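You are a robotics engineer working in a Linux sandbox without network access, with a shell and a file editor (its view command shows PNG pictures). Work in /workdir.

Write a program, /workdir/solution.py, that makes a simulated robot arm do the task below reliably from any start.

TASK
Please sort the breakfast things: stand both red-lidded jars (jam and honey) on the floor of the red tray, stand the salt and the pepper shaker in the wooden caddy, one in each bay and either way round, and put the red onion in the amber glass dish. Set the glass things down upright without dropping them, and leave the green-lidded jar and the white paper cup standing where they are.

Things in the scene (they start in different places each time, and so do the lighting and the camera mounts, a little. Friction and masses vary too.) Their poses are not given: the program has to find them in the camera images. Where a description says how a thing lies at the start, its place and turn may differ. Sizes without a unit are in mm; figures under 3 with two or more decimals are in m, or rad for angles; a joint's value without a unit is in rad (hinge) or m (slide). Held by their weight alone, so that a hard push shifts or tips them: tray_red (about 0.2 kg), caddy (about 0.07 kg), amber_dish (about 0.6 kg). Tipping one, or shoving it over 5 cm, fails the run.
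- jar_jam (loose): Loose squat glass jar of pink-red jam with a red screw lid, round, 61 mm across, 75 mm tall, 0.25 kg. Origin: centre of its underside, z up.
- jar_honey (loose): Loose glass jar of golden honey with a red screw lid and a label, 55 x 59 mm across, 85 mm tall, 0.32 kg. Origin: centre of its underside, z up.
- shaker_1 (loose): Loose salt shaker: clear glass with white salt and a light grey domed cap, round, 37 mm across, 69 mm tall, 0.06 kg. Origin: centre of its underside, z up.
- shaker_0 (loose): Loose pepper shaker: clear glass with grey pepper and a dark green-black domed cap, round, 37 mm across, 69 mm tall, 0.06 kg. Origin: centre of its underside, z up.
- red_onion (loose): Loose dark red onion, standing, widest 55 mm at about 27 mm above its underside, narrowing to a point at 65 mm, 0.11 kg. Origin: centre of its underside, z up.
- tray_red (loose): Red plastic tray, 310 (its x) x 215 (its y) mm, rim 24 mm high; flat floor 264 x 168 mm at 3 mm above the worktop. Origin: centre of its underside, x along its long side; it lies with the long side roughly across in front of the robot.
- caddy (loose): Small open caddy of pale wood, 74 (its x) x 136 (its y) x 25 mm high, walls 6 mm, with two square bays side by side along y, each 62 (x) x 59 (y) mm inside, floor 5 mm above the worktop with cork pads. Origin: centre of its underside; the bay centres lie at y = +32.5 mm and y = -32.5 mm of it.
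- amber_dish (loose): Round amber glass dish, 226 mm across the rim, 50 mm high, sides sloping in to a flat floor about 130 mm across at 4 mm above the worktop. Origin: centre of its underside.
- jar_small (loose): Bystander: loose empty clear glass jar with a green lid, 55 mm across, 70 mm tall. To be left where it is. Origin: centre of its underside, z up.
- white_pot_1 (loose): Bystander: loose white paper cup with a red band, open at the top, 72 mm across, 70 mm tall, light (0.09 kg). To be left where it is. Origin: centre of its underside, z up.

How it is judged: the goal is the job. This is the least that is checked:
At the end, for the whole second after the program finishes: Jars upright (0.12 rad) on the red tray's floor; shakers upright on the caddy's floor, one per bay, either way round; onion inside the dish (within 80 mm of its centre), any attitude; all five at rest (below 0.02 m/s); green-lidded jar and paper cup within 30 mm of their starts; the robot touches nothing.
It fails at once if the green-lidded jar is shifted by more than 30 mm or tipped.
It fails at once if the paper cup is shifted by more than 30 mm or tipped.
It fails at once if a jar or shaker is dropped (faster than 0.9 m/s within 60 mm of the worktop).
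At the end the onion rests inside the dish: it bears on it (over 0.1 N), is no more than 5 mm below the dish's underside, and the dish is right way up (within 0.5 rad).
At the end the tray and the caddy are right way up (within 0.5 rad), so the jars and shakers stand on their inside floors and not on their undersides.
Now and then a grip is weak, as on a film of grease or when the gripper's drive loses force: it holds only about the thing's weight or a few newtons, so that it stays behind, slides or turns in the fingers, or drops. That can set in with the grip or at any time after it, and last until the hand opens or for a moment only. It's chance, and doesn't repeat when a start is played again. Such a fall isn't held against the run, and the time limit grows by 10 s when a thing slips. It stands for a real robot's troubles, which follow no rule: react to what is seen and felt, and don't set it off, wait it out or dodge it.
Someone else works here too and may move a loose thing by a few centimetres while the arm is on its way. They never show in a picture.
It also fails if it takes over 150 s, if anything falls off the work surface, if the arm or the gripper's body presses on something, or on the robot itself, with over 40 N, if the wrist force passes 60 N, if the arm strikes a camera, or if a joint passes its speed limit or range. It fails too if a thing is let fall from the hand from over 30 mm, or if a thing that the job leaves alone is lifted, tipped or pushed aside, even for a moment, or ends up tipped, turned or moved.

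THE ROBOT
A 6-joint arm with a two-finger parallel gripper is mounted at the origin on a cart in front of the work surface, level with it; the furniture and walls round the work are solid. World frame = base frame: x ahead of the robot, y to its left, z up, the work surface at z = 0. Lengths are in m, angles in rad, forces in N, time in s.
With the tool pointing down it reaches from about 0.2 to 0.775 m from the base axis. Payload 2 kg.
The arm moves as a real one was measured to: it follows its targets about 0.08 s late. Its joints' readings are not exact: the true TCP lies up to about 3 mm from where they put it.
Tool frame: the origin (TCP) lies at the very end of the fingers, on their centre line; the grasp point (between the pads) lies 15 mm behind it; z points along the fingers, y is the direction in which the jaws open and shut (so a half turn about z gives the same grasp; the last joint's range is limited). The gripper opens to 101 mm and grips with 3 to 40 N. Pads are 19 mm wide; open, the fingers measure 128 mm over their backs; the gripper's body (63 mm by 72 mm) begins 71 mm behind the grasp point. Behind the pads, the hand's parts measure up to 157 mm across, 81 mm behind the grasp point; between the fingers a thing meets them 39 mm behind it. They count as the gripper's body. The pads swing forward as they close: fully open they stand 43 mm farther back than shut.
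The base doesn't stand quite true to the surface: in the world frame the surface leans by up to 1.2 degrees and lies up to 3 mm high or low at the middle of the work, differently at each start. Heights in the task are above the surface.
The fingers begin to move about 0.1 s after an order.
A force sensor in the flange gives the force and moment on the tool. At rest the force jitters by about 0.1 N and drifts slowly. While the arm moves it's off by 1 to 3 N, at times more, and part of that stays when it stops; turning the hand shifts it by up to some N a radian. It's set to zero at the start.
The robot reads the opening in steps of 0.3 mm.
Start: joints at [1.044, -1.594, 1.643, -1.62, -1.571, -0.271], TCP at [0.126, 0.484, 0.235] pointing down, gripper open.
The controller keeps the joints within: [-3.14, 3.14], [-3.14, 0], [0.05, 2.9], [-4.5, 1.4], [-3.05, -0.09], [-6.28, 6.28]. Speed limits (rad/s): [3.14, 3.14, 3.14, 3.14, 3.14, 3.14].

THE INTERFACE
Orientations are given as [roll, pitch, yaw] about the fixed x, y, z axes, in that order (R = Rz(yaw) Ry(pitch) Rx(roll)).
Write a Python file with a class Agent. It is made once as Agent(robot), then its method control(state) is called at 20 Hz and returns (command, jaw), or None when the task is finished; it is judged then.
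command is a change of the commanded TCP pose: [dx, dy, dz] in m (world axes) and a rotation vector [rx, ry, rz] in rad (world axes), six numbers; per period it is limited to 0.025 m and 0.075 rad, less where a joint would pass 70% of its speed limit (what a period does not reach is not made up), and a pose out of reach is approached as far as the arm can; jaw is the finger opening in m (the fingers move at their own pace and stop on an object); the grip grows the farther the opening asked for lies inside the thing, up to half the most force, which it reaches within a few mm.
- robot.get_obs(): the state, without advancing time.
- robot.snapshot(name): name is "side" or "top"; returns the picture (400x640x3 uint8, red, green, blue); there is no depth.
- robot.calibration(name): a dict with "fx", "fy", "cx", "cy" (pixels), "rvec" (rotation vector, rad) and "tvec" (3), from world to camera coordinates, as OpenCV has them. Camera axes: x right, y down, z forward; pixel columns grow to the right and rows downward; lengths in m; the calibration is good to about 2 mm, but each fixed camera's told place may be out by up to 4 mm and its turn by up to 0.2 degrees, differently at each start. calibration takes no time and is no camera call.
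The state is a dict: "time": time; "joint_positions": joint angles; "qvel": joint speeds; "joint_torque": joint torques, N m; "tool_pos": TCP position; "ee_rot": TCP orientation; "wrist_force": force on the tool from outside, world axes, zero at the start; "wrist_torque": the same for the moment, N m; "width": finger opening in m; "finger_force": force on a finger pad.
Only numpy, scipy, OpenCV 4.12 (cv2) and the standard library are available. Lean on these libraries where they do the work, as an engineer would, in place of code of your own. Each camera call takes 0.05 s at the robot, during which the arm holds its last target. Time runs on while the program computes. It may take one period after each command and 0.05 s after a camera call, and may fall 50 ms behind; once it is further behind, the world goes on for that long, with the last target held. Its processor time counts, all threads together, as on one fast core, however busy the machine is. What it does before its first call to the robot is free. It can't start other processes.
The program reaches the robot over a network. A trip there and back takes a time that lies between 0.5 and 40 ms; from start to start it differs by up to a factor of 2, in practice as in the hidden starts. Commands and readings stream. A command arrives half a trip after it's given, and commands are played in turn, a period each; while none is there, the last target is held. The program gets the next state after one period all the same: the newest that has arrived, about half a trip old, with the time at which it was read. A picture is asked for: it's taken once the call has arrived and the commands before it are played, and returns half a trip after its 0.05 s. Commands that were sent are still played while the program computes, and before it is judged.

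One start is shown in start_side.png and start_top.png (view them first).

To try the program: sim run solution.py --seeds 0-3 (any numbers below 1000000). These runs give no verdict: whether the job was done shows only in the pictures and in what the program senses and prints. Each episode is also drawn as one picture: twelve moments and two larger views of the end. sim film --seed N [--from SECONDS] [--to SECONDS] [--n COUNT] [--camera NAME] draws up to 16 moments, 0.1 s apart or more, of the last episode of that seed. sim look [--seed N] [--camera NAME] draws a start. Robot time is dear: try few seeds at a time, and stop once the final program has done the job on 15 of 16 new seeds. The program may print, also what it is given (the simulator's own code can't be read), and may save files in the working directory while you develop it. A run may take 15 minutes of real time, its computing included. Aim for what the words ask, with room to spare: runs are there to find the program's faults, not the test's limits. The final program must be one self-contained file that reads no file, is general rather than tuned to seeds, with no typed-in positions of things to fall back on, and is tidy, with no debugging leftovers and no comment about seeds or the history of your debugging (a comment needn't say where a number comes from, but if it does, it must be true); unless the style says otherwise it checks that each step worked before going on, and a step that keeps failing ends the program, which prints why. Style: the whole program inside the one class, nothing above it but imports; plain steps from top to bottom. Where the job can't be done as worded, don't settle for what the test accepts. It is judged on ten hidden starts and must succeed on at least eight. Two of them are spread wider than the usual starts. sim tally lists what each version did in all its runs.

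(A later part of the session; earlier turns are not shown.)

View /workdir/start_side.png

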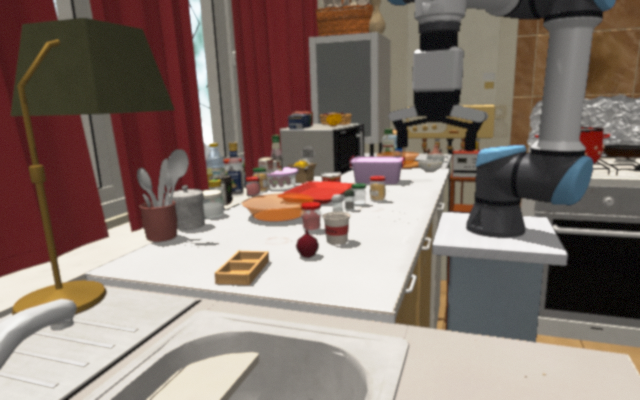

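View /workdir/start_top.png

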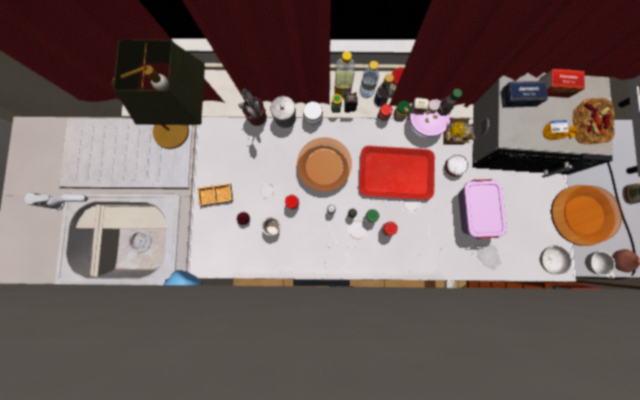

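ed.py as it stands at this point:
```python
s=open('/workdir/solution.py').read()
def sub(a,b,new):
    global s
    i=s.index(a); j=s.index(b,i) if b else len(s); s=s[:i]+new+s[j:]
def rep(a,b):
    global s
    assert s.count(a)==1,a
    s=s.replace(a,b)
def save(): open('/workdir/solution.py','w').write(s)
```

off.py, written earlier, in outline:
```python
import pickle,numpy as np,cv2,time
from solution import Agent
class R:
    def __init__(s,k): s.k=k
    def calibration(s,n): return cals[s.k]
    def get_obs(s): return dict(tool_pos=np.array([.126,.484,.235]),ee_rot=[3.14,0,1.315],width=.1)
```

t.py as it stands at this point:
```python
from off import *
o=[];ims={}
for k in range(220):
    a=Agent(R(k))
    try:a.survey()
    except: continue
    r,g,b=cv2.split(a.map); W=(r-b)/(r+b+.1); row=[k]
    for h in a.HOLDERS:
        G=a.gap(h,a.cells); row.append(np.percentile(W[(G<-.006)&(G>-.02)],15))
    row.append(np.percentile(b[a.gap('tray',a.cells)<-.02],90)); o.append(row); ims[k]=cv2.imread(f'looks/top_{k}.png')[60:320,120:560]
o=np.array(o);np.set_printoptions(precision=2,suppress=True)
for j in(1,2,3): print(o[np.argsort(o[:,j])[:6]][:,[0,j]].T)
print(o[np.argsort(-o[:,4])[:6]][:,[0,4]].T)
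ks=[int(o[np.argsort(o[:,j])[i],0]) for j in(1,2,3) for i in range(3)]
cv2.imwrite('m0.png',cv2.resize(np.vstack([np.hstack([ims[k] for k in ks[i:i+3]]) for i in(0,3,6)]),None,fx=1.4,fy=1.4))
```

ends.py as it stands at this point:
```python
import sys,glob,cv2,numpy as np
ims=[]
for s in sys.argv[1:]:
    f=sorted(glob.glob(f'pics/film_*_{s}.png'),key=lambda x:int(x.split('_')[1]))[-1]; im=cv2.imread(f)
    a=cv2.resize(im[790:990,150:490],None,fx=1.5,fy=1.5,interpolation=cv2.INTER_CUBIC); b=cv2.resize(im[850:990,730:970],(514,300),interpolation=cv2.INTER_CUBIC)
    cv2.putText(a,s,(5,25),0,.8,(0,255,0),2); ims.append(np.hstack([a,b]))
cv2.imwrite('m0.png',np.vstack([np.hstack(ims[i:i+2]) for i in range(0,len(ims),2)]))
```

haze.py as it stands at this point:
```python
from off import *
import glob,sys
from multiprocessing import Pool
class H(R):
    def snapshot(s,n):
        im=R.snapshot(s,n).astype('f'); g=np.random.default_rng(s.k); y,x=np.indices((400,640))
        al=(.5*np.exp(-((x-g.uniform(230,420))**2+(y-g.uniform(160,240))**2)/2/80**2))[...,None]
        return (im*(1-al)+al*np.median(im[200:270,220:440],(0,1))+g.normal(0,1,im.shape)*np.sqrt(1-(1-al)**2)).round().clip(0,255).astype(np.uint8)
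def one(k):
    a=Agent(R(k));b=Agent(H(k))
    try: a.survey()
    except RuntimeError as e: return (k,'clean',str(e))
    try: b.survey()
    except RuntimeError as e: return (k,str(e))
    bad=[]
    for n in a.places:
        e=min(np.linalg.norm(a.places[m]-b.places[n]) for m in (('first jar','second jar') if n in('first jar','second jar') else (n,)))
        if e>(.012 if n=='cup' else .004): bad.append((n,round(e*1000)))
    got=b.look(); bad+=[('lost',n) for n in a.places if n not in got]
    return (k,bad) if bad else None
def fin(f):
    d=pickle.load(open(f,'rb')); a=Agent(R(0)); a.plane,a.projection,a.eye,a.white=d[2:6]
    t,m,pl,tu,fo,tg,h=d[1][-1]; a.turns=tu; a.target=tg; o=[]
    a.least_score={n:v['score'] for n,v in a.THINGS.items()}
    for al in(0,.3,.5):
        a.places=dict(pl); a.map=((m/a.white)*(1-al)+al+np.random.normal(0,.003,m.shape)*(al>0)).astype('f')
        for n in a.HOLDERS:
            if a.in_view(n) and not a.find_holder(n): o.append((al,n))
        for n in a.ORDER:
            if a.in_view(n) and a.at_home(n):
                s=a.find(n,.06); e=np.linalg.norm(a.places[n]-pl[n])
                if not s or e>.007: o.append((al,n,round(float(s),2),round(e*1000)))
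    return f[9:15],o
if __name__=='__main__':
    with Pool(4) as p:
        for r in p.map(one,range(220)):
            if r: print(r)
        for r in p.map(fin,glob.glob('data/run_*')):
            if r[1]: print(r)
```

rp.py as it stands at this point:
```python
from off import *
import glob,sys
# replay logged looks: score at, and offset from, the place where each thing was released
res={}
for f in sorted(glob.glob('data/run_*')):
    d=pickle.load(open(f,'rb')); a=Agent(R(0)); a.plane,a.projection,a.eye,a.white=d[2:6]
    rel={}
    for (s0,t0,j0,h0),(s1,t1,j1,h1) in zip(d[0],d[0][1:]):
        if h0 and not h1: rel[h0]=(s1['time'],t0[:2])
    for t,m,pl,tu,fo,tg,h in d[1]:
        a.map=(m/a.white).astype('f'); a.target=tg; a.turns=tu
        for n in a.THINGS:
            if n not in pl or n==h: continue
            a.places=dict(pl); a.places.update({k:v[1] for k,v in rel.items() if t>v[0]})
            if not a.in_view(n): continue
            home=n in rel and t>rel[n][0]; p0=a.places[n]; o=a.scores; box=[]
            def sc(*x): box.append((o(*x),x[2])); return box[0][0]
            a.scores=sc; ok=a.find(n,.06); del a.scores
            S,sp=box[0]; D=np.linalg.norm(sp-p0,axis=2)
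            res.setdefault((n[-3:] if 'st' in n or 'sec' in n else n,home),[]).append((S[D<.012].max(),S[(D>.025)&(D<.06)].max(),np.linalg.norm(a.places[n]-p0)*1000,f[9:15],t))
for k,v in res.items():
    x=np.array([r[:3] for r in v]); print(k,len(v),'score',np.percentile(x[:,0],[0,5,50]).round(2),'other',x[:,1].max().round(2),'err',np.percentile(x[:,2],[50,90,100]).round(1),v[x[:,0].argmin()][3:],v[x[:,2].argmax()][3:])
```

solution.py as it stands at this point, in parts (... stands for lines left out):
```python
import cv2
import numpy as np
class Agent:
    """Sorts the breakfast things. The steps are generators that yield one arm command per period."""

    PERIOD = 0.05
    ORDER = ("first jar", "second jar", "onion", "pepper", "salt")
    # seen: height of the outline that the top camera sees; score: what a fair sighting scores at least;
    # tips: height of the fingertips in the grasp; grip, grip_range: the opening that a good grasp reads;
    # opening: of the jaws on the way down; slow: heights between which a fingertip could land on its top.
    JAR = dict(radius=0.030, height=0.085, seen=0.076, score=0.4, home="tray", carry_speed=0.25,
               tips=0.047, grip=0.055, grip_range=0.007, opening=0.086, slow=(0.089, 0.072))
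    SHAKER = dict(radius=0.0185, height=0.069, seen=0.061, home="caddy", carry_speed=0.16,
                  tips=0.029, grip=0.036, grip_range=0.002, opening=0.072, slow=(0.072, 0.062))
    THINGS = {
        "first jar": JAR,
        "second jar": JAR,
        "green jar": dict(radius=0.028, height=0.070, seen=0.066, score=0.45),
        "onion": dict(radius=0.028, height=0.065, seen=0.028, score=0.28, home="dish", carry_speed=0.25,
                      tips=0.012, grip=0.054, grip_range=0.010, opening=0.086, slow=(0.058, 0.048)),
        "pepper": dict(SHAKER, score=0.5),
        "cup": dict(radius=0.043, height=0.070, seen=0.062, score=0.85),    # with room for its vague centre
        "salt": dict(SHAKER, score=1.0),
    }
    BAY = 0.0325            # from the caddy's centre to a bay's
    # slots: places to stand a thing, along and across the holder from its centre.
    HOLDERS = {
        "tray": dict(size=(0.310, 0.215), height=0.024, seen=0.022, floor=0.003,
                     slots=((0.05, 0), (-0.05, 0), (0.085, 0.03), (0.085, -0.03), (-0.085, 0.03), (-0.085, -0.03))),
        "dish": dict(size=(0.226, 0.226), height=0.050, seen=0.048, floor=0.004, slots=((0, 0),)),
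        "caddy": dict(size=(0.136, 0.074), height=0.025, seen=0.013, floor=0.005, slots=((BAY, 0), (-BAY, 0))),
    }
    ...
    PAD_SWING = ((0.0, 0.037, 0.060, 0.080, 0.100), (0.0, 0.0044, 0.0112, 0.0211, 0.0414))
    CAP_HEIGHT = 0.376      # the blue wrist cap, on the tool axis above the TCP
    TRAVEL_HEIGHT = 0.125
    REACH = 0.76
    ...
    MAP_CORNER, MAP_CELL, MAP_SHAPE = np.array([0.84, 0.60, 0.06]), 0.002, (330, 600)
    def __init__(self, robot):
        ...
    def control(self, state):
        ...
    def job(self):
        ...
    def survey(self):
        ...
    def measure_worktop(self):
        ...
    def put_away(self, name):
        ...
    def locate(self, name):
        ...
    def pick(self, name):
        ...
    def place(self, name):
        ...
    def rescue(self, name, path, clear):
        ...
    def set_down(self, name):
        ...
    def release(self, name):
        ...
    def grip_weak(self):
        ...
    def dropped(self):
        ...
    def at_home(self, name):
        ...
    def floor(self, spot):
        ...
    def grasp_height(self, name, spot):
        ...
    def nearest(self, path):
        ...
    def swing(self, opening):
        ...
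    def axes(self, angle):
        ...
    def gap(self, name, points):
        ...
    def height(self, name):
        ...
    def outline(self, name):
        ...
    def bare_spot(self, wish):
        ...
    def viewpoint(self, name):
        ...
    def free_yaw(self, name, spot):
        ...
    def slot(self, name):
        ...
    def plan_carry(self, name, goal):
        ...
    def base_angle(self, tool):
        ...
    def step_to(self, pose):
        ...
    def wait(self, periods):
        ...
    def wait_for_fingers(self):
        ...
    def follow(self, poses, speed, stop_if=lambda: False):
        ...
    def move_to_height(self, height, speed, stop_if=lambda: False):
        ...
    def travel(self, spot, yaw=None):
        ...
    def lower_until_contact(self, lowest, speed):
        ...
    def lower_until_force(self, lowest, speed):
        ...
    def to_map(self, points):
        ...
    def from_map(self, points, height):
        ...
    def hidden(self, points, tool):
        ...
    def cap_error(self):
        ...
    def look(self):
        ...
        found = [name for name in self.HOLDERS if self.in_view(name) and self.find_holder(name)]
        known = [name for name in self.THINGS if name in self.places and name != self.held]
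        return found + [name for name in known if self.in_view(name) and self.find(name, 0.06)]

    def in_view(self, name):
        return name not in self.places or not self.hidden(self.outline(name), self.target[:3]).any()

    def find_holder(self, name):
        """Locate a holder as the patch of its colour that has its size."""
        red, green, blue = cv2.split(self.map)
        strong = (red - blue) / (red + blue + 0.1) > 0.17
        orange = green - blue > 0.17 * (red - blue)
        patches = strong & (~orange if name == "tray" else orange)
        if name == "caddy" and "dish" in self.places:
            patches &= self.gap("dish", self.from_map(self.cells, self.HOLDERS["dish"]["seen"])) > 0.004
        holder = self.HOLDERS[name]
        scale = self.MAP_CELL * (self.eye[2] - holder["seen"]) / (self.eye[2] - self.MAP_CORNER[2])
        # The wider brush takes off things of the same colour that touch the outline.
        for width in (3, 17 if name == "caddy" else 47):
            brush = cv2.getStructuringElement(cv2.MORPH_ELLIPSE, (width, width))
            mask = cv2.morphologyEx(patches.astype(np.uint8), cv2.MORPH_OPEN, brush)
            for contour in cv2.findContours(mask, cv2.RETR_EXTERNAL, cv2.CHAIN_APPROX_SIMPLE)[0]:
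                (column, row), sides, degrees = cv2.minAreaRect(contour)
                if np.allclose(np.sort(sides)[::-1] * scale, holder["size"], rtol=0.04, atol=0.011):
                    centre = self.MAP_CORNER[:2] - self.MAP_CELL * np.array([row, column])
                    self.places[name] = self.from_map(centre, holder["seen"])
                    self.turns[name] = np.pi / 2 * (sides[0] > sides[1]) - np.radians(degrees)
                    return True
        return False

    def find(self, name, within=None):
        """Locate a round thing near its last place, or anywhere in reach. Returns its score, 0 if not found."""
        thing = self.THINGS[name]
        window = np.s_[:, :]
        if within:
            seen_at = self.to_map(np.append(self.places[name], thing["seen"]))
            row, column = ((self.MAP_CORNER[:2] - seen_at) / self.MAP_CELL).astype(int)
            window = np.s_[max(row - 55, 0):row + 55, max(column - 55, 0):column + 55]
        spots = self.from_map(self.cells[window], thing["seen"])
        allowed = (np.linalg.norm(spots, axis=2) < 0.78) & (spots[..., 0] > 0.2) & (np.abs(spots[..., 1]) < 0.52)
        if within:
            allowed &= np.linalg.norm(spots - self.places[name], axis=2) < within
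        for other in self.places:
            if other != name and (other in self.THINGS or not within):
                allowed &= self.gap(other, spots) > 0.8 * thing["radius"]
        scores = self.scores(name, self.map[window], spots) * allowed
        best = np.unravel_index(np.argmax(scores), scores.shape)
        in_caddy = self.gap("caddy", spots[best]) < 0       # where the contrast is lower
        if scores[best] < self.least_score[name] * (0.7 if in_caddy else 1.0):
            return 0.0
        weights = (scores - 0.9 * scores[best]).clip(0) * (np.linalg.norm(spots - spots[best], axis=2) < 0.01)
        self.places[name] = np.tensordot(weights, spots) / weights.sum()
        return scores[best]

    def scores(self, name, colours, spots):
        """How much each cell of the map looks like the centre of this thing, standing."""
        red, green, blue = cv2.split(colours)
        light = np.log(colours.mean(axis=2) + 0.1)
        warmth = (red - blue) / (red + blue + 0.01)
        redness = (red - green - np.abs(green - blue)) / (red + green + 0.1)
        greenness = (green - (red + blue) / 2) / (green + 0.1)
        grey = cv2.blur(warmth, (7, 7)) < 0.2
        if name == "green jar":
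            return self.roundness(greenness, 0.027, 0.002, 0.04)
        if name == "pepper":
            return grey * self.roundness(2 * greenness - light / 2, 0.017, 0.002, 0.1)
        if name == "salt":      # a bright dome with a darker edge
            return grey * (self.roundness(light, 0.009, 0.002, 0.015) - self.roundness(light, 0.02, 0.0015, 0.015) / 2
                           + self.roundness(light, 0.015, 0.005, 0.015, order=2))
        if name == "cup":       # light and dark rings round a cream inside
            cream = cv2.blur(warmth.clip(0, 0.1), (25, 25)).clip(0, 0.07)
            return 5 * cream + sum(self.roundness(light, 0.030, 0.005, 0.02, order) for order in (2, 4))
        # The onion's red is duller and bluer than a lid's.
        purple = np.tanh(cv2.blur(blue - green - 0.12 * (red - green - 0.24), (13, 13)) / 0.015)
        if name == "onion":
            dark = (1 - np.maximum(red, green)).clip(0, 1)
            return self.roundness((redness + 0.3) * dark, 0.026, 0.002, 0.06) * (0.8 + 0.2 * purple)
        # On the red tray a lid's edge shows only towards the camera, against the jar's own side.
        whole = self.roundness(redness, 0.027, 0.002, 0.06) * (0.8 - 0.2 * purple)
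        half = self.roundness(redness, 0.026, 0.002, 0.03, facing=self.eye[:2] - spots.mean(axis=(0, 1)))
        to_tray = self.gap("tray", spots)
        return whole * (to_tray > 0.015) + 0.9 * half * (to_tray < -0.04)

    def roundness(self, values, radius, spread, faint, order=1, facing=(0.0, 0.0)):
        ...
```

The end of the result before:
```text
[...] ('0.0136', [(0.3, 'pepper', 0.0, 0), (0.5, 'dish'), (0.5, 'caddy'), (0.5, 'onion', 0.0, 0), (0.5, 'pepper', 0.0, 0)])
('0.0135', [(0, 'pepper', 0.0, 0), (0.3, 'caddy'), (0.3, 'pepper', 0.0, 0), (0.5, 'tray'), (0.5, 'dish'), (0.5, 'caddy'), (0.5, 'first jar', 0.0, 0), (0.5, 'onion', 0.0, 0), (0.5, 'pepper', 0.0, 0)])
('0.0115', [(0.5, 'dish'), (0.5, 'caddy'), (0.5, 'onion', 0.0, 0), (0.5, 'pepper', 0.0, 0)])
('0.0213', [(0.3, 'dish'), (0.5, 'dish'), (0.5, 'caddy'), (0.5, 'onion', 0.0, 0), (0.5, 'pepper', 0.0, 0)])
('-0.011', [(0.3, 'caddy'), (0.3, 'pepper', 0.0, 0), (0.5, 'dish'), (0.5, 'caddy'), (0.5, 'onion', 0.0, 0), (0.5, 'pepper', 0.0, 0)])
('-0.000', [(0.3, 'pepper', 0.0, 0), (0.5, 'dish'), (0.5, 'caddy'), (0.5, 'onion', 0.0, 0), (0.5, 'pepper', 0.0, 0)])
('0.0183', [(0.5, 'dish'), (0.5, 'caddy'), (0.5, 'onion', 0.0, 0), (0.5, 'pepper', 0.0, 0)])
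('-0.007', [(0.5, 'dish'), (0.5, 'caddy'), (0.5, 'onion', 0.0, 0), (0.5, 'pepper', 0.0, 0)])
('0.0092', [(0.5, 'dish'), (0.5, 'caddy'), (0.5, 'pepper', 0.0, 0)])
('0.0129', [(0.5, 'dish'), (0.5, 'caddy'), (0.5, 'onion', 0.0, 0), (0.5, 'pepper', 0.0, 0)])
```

```bash
cd /workdir; cp solution.py v1.py; python3 - <<'E'
from ed import *
sub('    def find_holder','    def find(self','''    def find_holder(self, name):
        """Locate a holder as the patch of its colour that best has its size."""
        holder = self.HOLDERS[name]
        red, green, blue = cv2.split(cv2.blur(self.map, (3, 3)))
        orange = green - blue > 0.17 * (red - blue)
        warmth = (red - blue) / (red + blue + 0.1) * (~orange if name == "tray" else orange)
        if name == "caddy" and "dish" in self.places:
            warmth *= self.gap("dish", self.from_map(self.cells, self.HOLDERS["dish"]["seen"])) > 0.004
        scale = self.MAP_CELL * (self.eye[2] - holder["seen"]) / (self.eye[2] - self.MAP_CORNER[2])
        # The wider brush takes off things of the same colour that touch the outline.
        for width in (3, 17 if name == "caddy" else 47):
            brush = cv2.getStructuringElement(cv2.MORPH_ELLIPSE, (width, width))
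            fits = []
            for level in (0.18, 0.13, 0.09, 0.06, 0.04):        # glare pales the colours
                mask = cv2.morphologyEx((warmth > level).astype(np.uint8), cv2.MORPH_OPEN, brush)
                for contour in cv2.findContours(mask, cv2.RETR_EXTERNAL, cv2.CHAIN_APPROX_SIMPLE)[0]:
                    (column, row), sides, degrees = cv2.minAreaRect(contour)
                    centre = self.MAP_CORNER[:2] - self.MAP_CELL * np.array([row, column])
                    misfit = np.abs(np.sort(sides)[::-1] * scale - holder["size"]).max()
                    if misfit < 0.01 + 0.04 * holder["size"][0] and np.linalg.norm(centre) < 0.82:
                        fits.append((misfit, *centre, np.pi / 2 * (sides[0] > sides[1]) - np.radians(degrees)))
            if fits:
                _, x, y, self.turns[name] = min(fits)
                self.places[name] = self.from_map(np.array([x, y]), holder["seen"])
                return True
        return False

''')
rep('''        in_caddy = self.gap("caddy", spots[best]) < 0       # where the contrast is lower
        if scores[best] < self.least_score[name] * (0.7 if in_caddy else 1.0):
''','''        # A faint sighting will do if it is the best there is and lies just where the thing should be.
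        as_expected = within and np.linalg.norm(spots[best] - self.places[name]) < 0.012
        if scores[best] < self.least_score[name] * (0.5 if as_expected else 1.0):
''')
rep('greenness, 0.027, 0.002, 0.04','greenness, 0.027, 0.002, 0.015')
rep('light / 2, 0.017, 0.002, 0.1)','light / 2, 0.017, 0.002, 0.04)')
rep('dark, 0.026, 0.002, 0.06)','dark, 0.026, 0.002, 0.025)')
rep('redness, 0.027, 0.002, 0.06)','redness, 0.027, 0.002, 0.03)')
rep('redness, 0.026, 0.002, 0.03,','redness, 0.026, 0.002, 0.02,')
save()
E
python3 - <<'E'
s=open('haze.py').read()
s=s.replace("    bad=[]\n","""    bad=[]
    import v1; c=v1.Agent(R(k))
    try: c.survey()
    except RuntimeError: c=a
    for n in a.places:
        e=min(np.linalg.norm(a.places[m]-c.places[n]) for m in (('first jar','second jar') if n in('first jar','second jar') else (n,)))
        if e>(.006 if n=='dish' else .003): bad.append(('CLEAN',n,round(e*1000)))
""").replace("(.012 if n=='cup'","(.012 if n in('cup','dish')")
open('haze.py','w').write(s)
E
python3 haze.py
```

```text
(212, [('pepper', 428)])
('0.0135', [(0.3, 'pepper', 0.0, 0), (0.5, 'pepper', 0.25, 12)])
```

```bash
cd /workdir; cat > marg.py <<'E'
from off import *
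from multiprocessing import Pool
def one(k):
    a=Agent(R(k)); a.survey(); r=[]
    for n in a.THINGS:
        sp=a.from_map(a.cells,a.THINGS[n]['seen']); S=a.scores(n,a.map,sp); ok=(np.linalg.norm(sp,axis=2)<.78)&(sp[...,0]>.2)&(abs(sp[...,1])<.52)
        v=S[np.linalg.norm(sp-a.places[n],axis=2)<.006].max(); names=list(a.THINGS)
        for o in a.places:
            if o in a.HOLDERS or names.index(o)<=max(1,names.index(n)): ok&=a.gap(o,sp)>.8*a.THINGS[n]['radius']
        r.append((v,S[ok].max()))
    return r
rows=np.array(Pool(4).map(one,range(220)))
for j,n in enumerate(Agent.THINGS):
    x=rows[:,j]; o=np.argsort(x[:,0]/x[:,1])[:4]; print(n,x[:,0].min().round(2),np.percentile(x[:,1],[50,100]).round(2),[(int(i),*x[i].round(2).tolist()) for i in o])
E
sed -i "s/    rel={}/    rel={}; a.least_score={n:v['score'] for n,v in a.THINGS.items()}/" rp.py
python3 marg.py; python3 rp.py
sed -i 's|2 \* greenness - light / 2, 0.017|2 * greenness - light / 2 - warmth, 0.017|' solution.py; python3 marg.py | grep pepper; python3 rp.py | grep pepper;  python3 haze.py
```

```text
first jar 0.85 [0.36 0.46] [(126, 0.9599999785423279, 0.46000000834465027), (123, 0.9599999785423279, 0.44999998807907104), (74, 0.9599999785423279, 0.44999998807907104), (8, 0.9599999785423279, 0.4300000071525574)]
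second jar 0.79 [0.36 0.46] [(126, 0.9399999976158142, 0.46000000834465027), (123, 0.9399999976158142, 0.44999998807907104), (74, 0.9399999976158142, 0.44999998807907104), (77, 0.9300000071525574, 0.4300000071525574)]
green jar 0.79 [0.39 0.57] [(99, 0.9100000262260437, 0.5699999928474426), (152, 0.8899999856948853, 0.5199999809265137), (145, 0.8899999856948853, 0.5199999809265137), (43, 0.9200000166893005, 0.5199999809265137)]
onion 0.65 [0.41 0.57] [(135, 0.7900000214576721, 0.5299999713897705), (41, 0.7799999713897705, 0.5099999904632568), (106, 0.8700000047683716, 0.5699999928474426), (20, 0.8500000238418579, 0.550000011920929)]
pepper 0.8 [0.54 0.74] [(212, 0.8500000238418579, 0.7300000190734863), (50, 0.8999999761581421, 0.7400000095367432), (174, 0.8799999952316284, 0.7099999785423279), (135, 0.8700000047683716, 0.6899999976158142)]
cup 0.86 [0.58 1.08] [(185, 1.2699999809265137, 1.0800000429153442), (128, 0.8600000143051147, 0.7200000286102295), (183, 1.2000000476837158, 0.8899999856948853), (177, 0.9100000262260437, 0.6700000166893005)]
salt 1.2 [0.71 1.19] [(162, 1.2699999809265137, 1.1100000143051147), (140, 1.3200000524520874, 1.149999976158142), (123, 1.350000023841858, 0.9800000190734863), (134, 1.4600000381469727, 1.0299999713897705)]
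('jar', False) 61 score [0.89 0.91 0.94] other 0.27 err [0.2 0.3 0.4] ('-0.000', 35.4833) ('0.0092', 17.0)
('green jar', False) 167 score [0.72 0.83 0.9 ] other 0.24 err [0.1 0.3 0.9] ('0.0227', 34.7083) ('0.0227', 34.7083)
('onion', False) 75 score [0.79 0.83 0.86] other 0.57 err [0.2 0.3 0.5] ('-0.000', 34.0583) ('-0.000', 49.8)
('pepper', False) 101 score [0.86 0.89 0.93] other 0.59 err [0.2 0.3 0.5] ('0.0183', 65.7583) ('0.0227', 34.7083)
('cup', False) 160 score [1.12 1.15 1.34] other 1.22 err [0.  0.  0.2] ('-0.000', 50.7583) ('0.0135', 49.9667)
('salt', False) 137 score [1.19 1.58 1.88] other 0.98 err [0.  0.  0.1] ('-0.007', 34.4) ('-0.007', 34.4)
('jar', True) 330 score [0.54 0.57 0.77] other 0.61 err [2.8 4.9 6.8] ('0.0149', 115.3667) ('0.0056', 66.1333)
('onion', True) 110 score [0.77 0.8  0.89] other 0.11 err [2.  3.  3.4] ('-0.011', 80.175) ('0.0135', 68.5833)
('pepper', True) 71 score [0.47 0.77 0.86] other 0.58 err [3.1 4.2 5.5] ('0.0135', 82.7) ('0.0129', 77.3333)
('salt', True) 42 score [0.27 0.3  1.42] other 1.57 err [ 2.9 50.1 57.3] ('0.0227', 136.0583) ('0.0227', 125.0333)
pepper 0.77 [0.55 0.74] [(212, 0.8199999928474426, 0.7200000286102295), (50, 0.8899999856948853, 0.7400000095367432), (135, 0.8500000238418579, 0.6800000071525574), (174, 0.8700000047683716, 0.6899999976158142)]
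('pepper', False) 101 score [0.71 0.88 0.92] other 0.6 err [0.2 0.4 1.9] ('0.0183', 65.7583) ('0.0183', 65.7583)
('pepper', True) 71 score [0.71 0.83 0.88] other 0.64 err [3.7 4.9 5.9] ('0.0135', 82.7) ('0.0129', 77.3333)
(212, [('pepper', 428)])
```

```bash
cd /workdir; python3 - <<'E'
from ed import *
rep('''        if name == "pepper":
            return grey * self.roundness(2 * greenness - light / 2 - warmth, 0.017, 0.002, 0.04)
''','''        if name == "pepper":    # a dark dome, greener than a shadow
            tint = 0.75 + 0.25 * np.tanh(cv2.blur(greenness, (9, 9)) / 0.04)
            return grey * tint * self.roundness(2 * greenness - (light + warmth) / 2, 0.017, 0.002, 0.04)
''')
rep('seen=0.076, score=0.4,','seen=0.076, score=0.5,')
rep('seen=0.066, score=0.45','seen=0.066, score=0.6')
rep('score=0.28,','score=0.55,')
rep('dict(SHAKER, score=0.5)','dict(SHAKER, score=0.6)')
save()
s=open('rp.py').read()
s=s.replace("            res.setdefault","""            if '0227' in f and t>117: continue
            for o_ in a.THINGS:
                if o_!=n and o_ in a.places: S=S*(a.gap(o_,sp)>.8*a.THINGS[n]['radius'])
            res.setdefault""").replace("S[(D>.025)&(D<.06)].max(),","S[(D>.02)&(D<.06)].max()/S[D<.012].max(),")
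open('rp.py','w').write(s)
E
python3 marg.py | grep pepper; python3 rp.py;  python3 haze.py
```

```text
pepper 0.75 [0.43 0.58] [(212, 0.8199999928474426, 0.5400000214576721), (132, 0.9100000262260437, 0.5699999928474426), (126, 0.9399999976158142, 0.5799999833106995), (174, 0.8700000047683716, 0.5299999713897705)]
('jar', False) 61 score [0.89 0.91 0.94] other 0.3 err [0.2 0.3 0.4] ('-0.000', 35.4833) ('0.0092', 17.0)
('green jar', False) 160 score [0.72 0.83 0.9 ] other 0.4 err [0.1 0.3 0.9] ('0.0227', 34.7083) ('0.0227', 34.7083)
('onion', False) 75 score [0.79 0.83 0.86] other 0.68 err [0.2 0.3 0.5] ('-0.000', 34.0583) ('-0.000', 49.8)
('pepper', False) 101 score [0.79 0.87 0.92] other 0.7 err [0.2 0.3 0.9] ('0.0183', 65.7583) ('0.0183', 65.7583)
('cup', False) 154 score [1.12 1.15 1.34] other 0.9 err [0.  0.  0.2] ('-0.000', 50.7583) ('0.0135', 49.9667)
('salt', False) 137 score [1.19 1.58 1.88] other 0.82 err [0.  0.  0.1] ('-0.007', 34.4) ('-0.007', 34.4)
('jar', True) 316 score [0.54 0.57 0.77] other 0.91 err [3.  4.9 6.8] ('0.0149', 115.3667) ('0.0056', 66.1333)
('onion', True) 103 score [0.77 0.81 0.89] other 0.18 err [2.1 3.  3.4] ('-0.011', 80.175) ('0.0135', 68.5833)
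('pepper', True) 68 score [0.55 0.8  0.88] other 0.81 err [3.4 4.5 5.8] ('0.0135', 82.7) ('0.0129', 77.3333)
('salt', True) 36 score [1.26 1.27 1.46] other 0.53 err [2.8 3.8 4.4] ('0.0149', 109.3) ('0.0056', 84.9083)
('0.0135', [(0.5, 'pepper', 0.0, 0)])
```

```bash
cd /workdir; sed 's|            res.setdefault|            M=S*((D>.02)\&(D<.06)); i=np.unravel_index(M.argmax(),M.shape)\n            if home and "jar" in n and M.max()/S[D<.012].max()>.65: print(f[9:15],n,t,round(M.max(),2),round(S[D<.012].max(),2),((sp[i]-p0)*1000).round(),round(a.gap("tray",sp[i]),3))\n            res.setdefault|' rp.py > t.py; python3 t.py | awk '!s[$1]++' | head -20
```

```text
0.0056 second jar 45.15 0.41 0.62 [-58. -10.] -0.051
0.0092 second jar 67.725 0.49 0.71 [-25.  48.] -0.055
0.0115 first jar 34.95 0.54 0.82 [-56. -13.] -0.051
0.0129 first jar 29.7333 0.59 0.82 [-58. -14.] -0.051
0.0135 second jar 49.9667 0.52 0.65 [-59.  -1.] -0.048
0.0149 second jar 45.3167 0.47 0.58 [ 5. 59.] -0.046
0.0213 first jar 34.2333 0.61 0.81 [-58. -14.] -0.051
0.0227 second jar 57.575 0.43 0.63 [-46. -37.] -0.063
('jar', False) 61 score [0.89 0.91 0.94] other 0.3 err [0.2 0.3 0.4] ('-0.000', 35.4833) ('0.0092', 17.0)
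('green jar', False) 160 score [0.72 0.83 0.9 ] other 0.4 err [0.1 0.3 0.9] ('0.0227', 34.7083) ('0.0227', 34.7083)
('onion', False) 75 score [0.79 0.83 0.86] other 0.68 err [0.2 0.3 0.5] ('-0.000', 34.0583) ('-0.000', 49.8)
('pepper', False) 101 score [0.79 0.87 0.92] other 0.7 err [0.2 0.3 0.9] ('0.0183', 65.7583) ('0.0183', 65.7583)
('cup', False) 154 score [1.12 1.15 1.34] other 0.9 err [0.  0.  0.2] ('-0.000', 50.7583) ('0.0135', 49.9667)
('salt', False) 137 score [1.19 1.58 1.88] other 0.82 err [0.  0.  0.1] ('-0.007', 34.4) ('-0.007', 34.4)
```

```bash
cd /workdir; python3 - <<'E'
from ed import *
sub('        allowed = (np.linalg.norm(spots','        best = np.unravel','''        likely = 1.0 * ((np.linalg.norm(spots, axis=2) < 0.78) & (spots[..., 0] > 0.2) & (np.abs(spots[..., 1]) < 0.52))
        if within:
            away = np.linalg.norm(spots - self.places[name], axis=2) / within
            likely *= (away < 1) * (1 - 0.3 * away ** 2)
        for other in self.places:
            if other != name and (other in self.THINGS or not within):
                likely *= self.gap(other, spots) > 0.8 * thing["radius"]
        scores = self.scores(name, self.map[window], spots) * likely
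''')
save()
E
awk 'length>120' solution.py; python3 rp.py | cut -c1-110; python3 haze.py; sim run solution.py --seeds 2006; sim run solution.py --seeds 3000-3003
```

```text
('jar', False) 61 score [0.89 0.91 0.94] other 0.3 err [0.2 0.3 0.4] ('-0.000', 35.4833) ('0.0092', 17.0)
('green jar', False) 160 score [0.72 0.83 0.9 ] other 0.4 err [0.1 0.3 0.9] ('0.0227', 34.7083) ('0.0227', 34.
('onion', False) 75 score [0.79 0.83 0.86] other 0.68 err [0.2 0.3 0.4] ('-0.000', 34.0583) ('-0.000', 49.8)
('pepper', False) 101 score [0.79 0.87 0.92] other 0.7 err [0.2 0.3 0.9] ('0.0183', 65.7583) ('0.0183', 65.758
('cup', False) 154 score [1.12 1.15 1.34] other 0.9 err [0.  0.1 0.1] ('-0.000', 50.7583) ('0.0135', 66.375)
('salt', False) 137 score [1.19 1.58 1.88] other 0.82 err [0.  0.  0.1] ('-0.007', 34.4) ('-0.007', 34.4)
('jar', True) 316 score [0.54 0.57 0.77] other 0.91 err [3.  4.9 6.7] ('0.0149', 115.3667) ('0.0056', 66.1333)
('onion', True) 103 score [0.77 0.81 0.89] other 0.18 err [2.1 2.9 3.3] ('-0.011', 80.175) ('0.0135', 68.5833)
('pepper', True) 68 score [0.55 0.8  0.88] other 0.81 err [3.4 4.4 5.7] ('0.0135', 82.7) ('0.0129', 77.3333)
('salt', True) 36 score [1.26 1.27 1.46] other 0.53 err [2.8 3.7 4.3] ('0.0149', 109.3) ('0.0056', 84.9083)
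('0.0135', [(0.5, 'pepper', 0.0, 0)])
seed 2006: ran (96.42 s, 0.89 s of it while the program computed)
  peaks (forces smoothed over 0.04 s; joint_speed as a share of its limit): {'wrist_N': 20.26, 'joint_speed': 0.51}; upsets: ['jar_jam was moved 24 mm at 8.3 s']
  printed:
    Done: all five things are in their places.
seed 2006 drawn, picture: /workdir/pics/film_35_2006.png
1 run
seed 3000: ran (106.12 s, 0.82 s of it while the program computed)
  peaks (forces smoothed over 0.04 s; joint_speed as a share of its limit): {'wrist_N': 18.27, 'joint_speed': 0.41}; upsets: ['jar_jam was moved 17 mm at 1.9 s']
  printed:
    first jar: it slipped
    Done: all five things are in their places.
seed 3001: ran (96.14 s, 0.72 s of it while the program computed)
  peaks (forces smoothed over 0.04 s; joint_speed as a share of its limit): {'wrist_N': 17.36, 'joint_speed': 0.53}
  printed:
    Done: all five things are in their places.
seed 3002: ran (107.57 s, 0.82 s of it while the program computed)
  peaks (forces smoothed over 0.04 s; joint_speed as a share of its limit): {'wrist_N': 18.0, 'joint_speed': 0.51}
  printed:
    pepper: it slipped
    Done: all five things are in their places.
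seed 3003: ran (98.88 s, 0.9 s of it while the program computed)
  peaks (forces smoothed over 0.04 s; joint_speed as a share of its limit): {'wrist_N': 23.64, 'joint_speed': 0.35}
  printed:
    first jar: it slipped
    Done: all five things are in their places.
seed 3000 drawn, picture: /workdir/pics/film_39_3000.png
seed 3001 drawn, picture: /workdir/pics/film_39_3001.png
seed 3002 drawn, picture: /workdir/pics/film_39_3002.png
seed 3003 drawn, picture: /workdir/pics/film_39_3003.png
4 run
```

```bash
cd /workdir; sim run solution.py --seeds 3004-3007; python3 ends.py $(seq 3000 3007)
```

View /workdir/m0.png

```text
seed 3004: ran (98.62 s, 0.98 s of it while the program computed)
  peaks (forces smoothed over 0.04 s; joint_speed as a share of its limit): {'wrist_N': 15.22, 'joint_speed': 0.32}
  printed:
    Done: all five things are in their places.
seed 3005: ran (107.58 s, 0.92 s of it while the program computed)
  peaks (forces smoothed over 0.04 s; joint_speed as a share of its limit): {'wrist_N': 20.45, 'joint_speed': 0.33}; upsets: ['jar_jam was moved 35 mm at 12.8 s']
  printed:
    second jar: it slipped
    salt: it slipped
    Done: all five things are in their places.
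seed 3006: ran (100.2 s, 0.93 s of it while the program computed)
  peaks (forces smoothed over 0.04 s; joint_speed as a share of its limit): {'wrist_N': 19.9, 'joint_speed': 0.36}; upsets: ['jar_jam was moved 27 mm at 7.5 s']
  printed:
    Done: all five things are in their places.
seed 3007: ran (92.71 s, 0.67 s of it while the program computed)
  peaks (forces smoothed over 0.04 s; joint_speed as a share of its limit): {'wrist_N': 15.03, 'joint_speed': 0.52}; upsets: ['jar_jam was moved 22 mm at 8.0 s']
  printed:
    Done: all five things are in their places.
seed 3004 drawn, picture: /workdir/pics/film_43_3004.png
seed 3005 drawn, picture: /workdir/pics/film_43_3005.png
seed 3006 drawn, picture: /workdir/pics/film_43_3006.png
seed 3007 drawn, picture: /workdir/pics/film_43_3007.png
4 run
```

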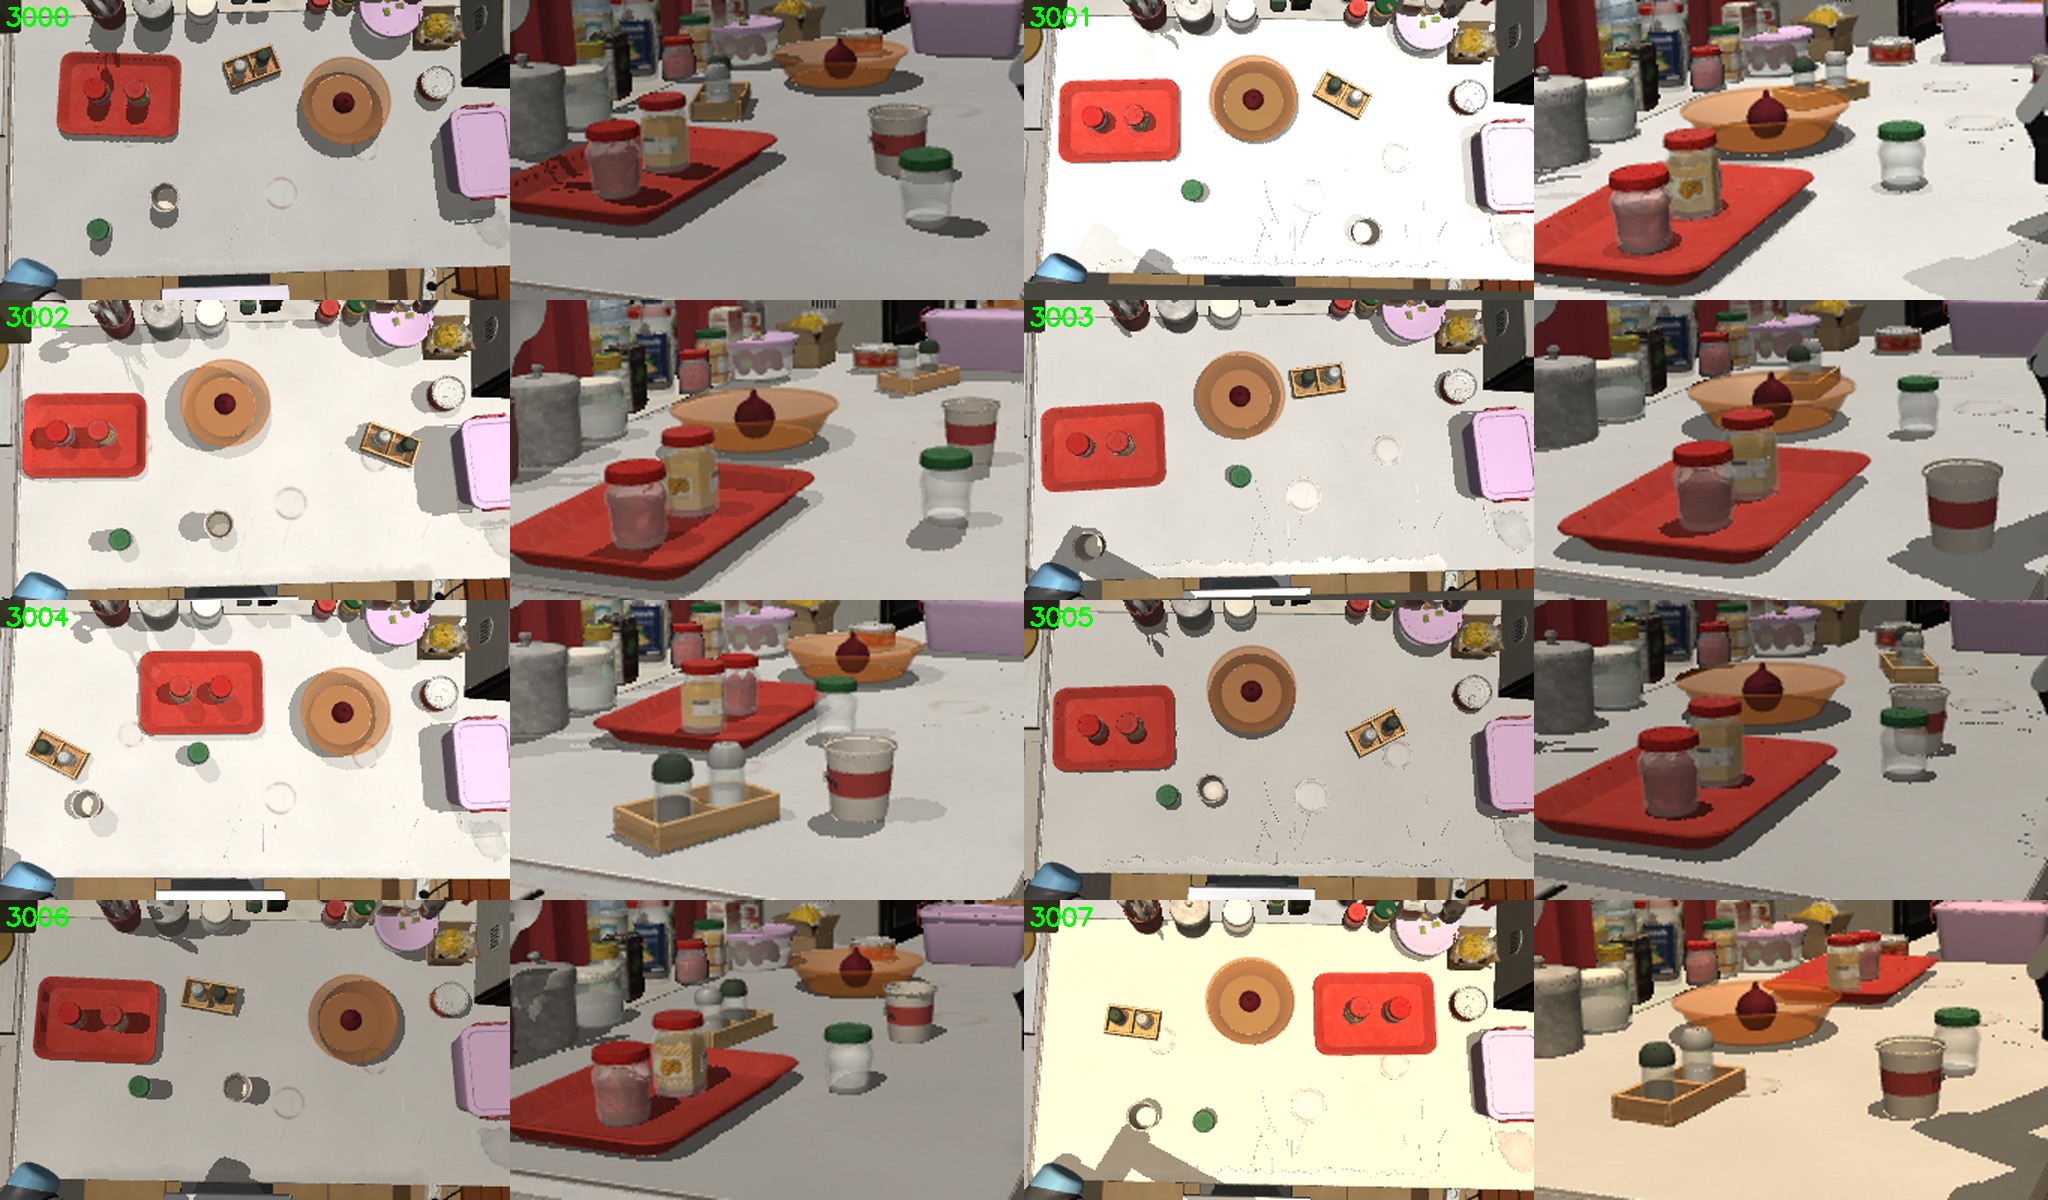

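```bash
cd /workdir; sim run solution.py --seeds 3008-3011; sim run solution.py --seeds 3012-3015; python3 ends.py $(seq 3008 3015)
```

View /workdir/m0.png

```text
seed 3008: ran (101.73 s, 0.98 s of it while the program computed)
  peaks (forces smoothed over 0.04 s; joint_speed as a share of its limit): {'wrist_N': 22.57, 'joint_speed': 0.33}; upsets: ['jar_jam was moved 26 mm at 1.9 s']
  printed:
    Done: all five things are in their places.
seed 3009: ran (113.76 s, 0.92 s of it while the program computed)
  peaks (forces smoothed over 0.04 s; joint_speed as a share of its limit): {'wrist_N': 25.23, 'joint_speed': 0.5}; upsets: ['jar_jam was moved 21 mm at 2.8 s']
  printed:
    onion: it slipped
    onion: it slipped
    Done: all five things are in their places.
seed 3010: ran (92.52 s, 1.08 s of it while the program computed)
  peaks (forces smoothed over 0.04 s; joint_speed as a share of its limit): {'wrist_N': 18.93, 'joint_speed': 0.42}; upsets: ['jar_jam was moved 18 mm at 14.8 s']
  printed:
    Done: all five things are in their places.
seed 3011: ran (106.14 s, 0.97 s of it while the program computed)
  peaks (forces smoothed over 0.04 s; joint_speed as a share of its limit): {'wrist_N': 18.87, 'joint_speed': 0.45}; upsets: ['jar_jam was moved 27 mm at 8.3 s']
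  printed:
    Done: all five things are in their places.
seed 3008 drawn, picture: /workdir/pics/film_47_3008.png
seed 3009 drawn, picture: /workdir/pics/film_47_3009.png
seed 3010 drawn, picture: /workdir/pics/film_47_3010.png
seed 3011 drawn, picture: /workdir/pics/film_47_3011.png
4 run
seed 3012: ran (97.1 s, 0.94 s of it while the program computed)
  peaks (forces smoothed over 0.04 s; joint_speed as a share of its limit): {'wrist_N': 18.21, 'joint_speed': 0.48}
  printed:
    Done: all five things are in their places.
seed 3013: ran (104.87 s, 1.08 s of it while the program computed)
  peaks (forces smoothed over 0.04 s; joint_speed as a share of its limit): {'wrist_N': 15.1, 'joint_speed': 0.32}
  printed:
    onion: it slipped
    Done: all five things are in their places.
seed 3014: ran (94.82 s, 0.89 s of it while the program computed)
  peaks (forces smoothed over 0.04 s; joint_speed as a share of its limit): {'wrist_N': 20.68, 'joint_speed': 0.47}; upsets: ['jar_jam was moved 22 mm at 1.6 s']
  printed:
    Done: all five things are in their places.
seed 3015: ran (102.01 s, 0.9 s of it while the program computed)
  peaks (forces smoothed over 0.04 s; joint_speed as a share of its limit): {'wrist_N': 24.57, 'joint_speed': 0.34}; upsets: ['jar_jam was moved 17 mm at 13.6 s']
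  printed:
    Done: all five things are in their places.
seed 3012 drawn, picture: /workdir/pics/film_51_3012.png
seed 3013 drawn, picture: /workdir/pics/film_51_3013.png
seed 3014 drawn, picture: /workdir/pics/film_51_3014.png
seed 3015 drawn, picture: /workdir/pics/film_51_3015.png
4 run
```

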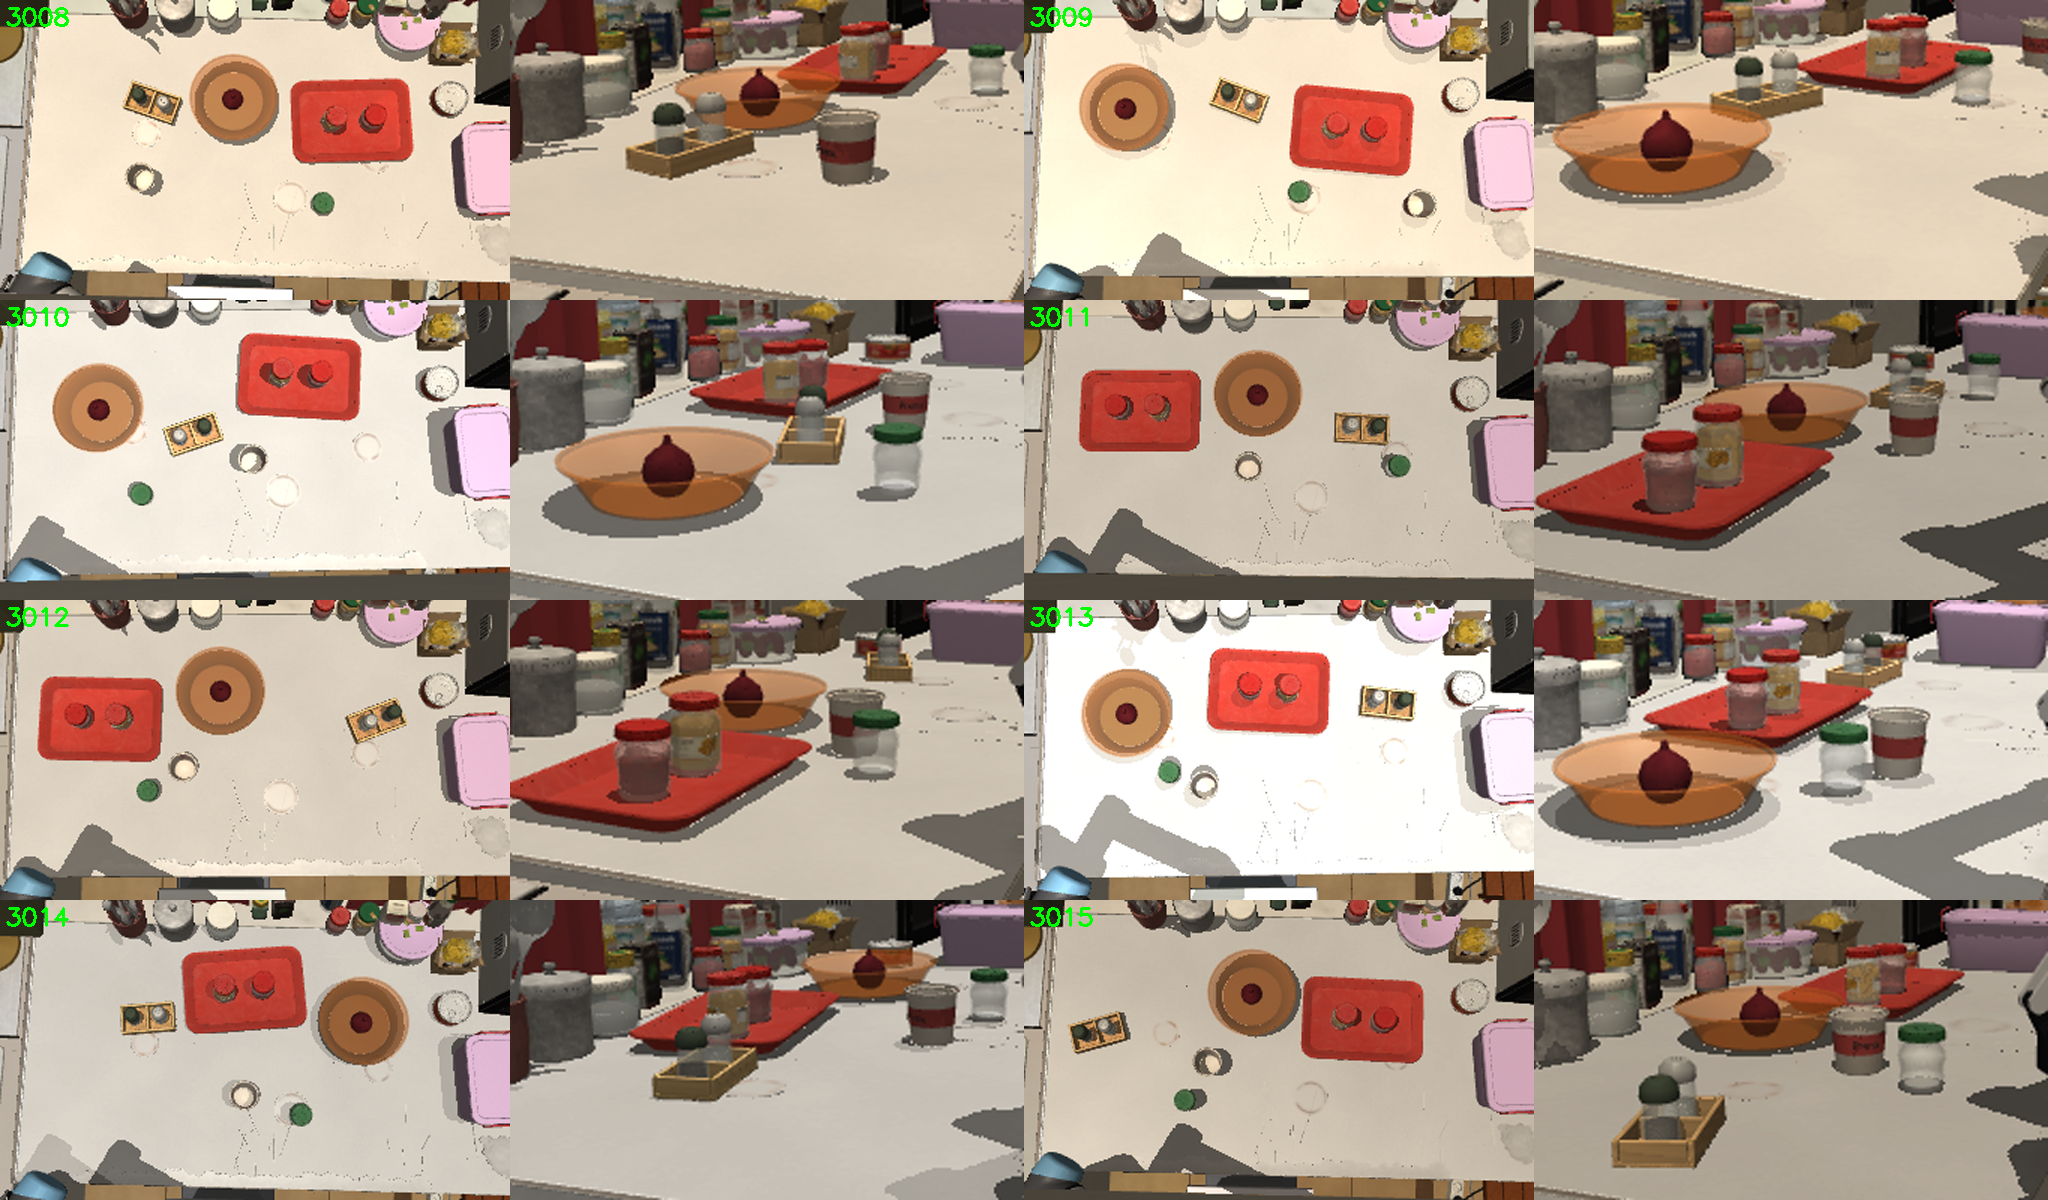

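```bash
cd /workdir; sim tally; head -5 solution.py; grep -n -i "seed\|open(\|pickle" solution.py; python3 - <<'E'
import pickle,glob,numpy as np
o=[]
for f in glob.glob('data/run_*'):
    L=pickle.load(open(f,'rb'))[1]
    o.append([np.linalg.norm(L[-1][2][n]-[l for l in L[1:] if n in l[4]][0][2][n])*1000 for n in('green jar','cup')])
print(len(o),np.max(o,0).round(1))
E
```

```text
version 1, probe.py: 2 runs, on seeds 0-1; peak wrist force 0 N, highest fall 0 mm, largest shift of a thing to be left alone 0 mm
version 2, exp1.py: 1 runs, on seeds 0; peak wrist force 33 N, highest fall 0 mm, largest shift of a thing to be left alone 0 mm
version 3, dev.py: 2 runs, on seeds 0-1; peak wrist force 28 N, highest fall 0 mm, largest shift of a thing to be left alone 0 mm
version 4, dev.py: 4 runs, on seeds 2-5; peak wrist force 26 N, highest fall 0 mm, largest shift of a thing to be left alone 0 mm
version 5, dev.py: 6 runs, on seeds 6-11; peak wrist force 32 N, highest fall 0 mm, largest shift of a thing to be left alone 0 mm
version 6, dev2.py: 2 runs, on seeds 12-13; peak wrist force 47 N, highest fall 33 mm, largest shift of a thing to be left alone 0 mm
version 7, solution.py: 8 runs, on seeds 1000-1007; peak wrist force 25 N, highest fall 0 mm, largest shift of a thing to be left alone 0 mm
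version 8, solution.py: 8 runs, on seeds 2000-2007; peak wrist force 22 N, highest fall 0 mm, largest shift of a thing to be left alone 0 mm
version 9, dev.py: 1 runs, on seeds 2006; peak wrist force 20 N, highest fall 0 mm, largest shift of a thing to be left alone 0 mm
version 10, solution.py as it stands: 17 runs, on seeds 2006,3000-3015; peak wrist force 25 N, highest fall 0 mm, largest shift of a thing to be left alone 0 mm
import cv2
import numpy as np


class Agent:
14 [2.  0.5]
```

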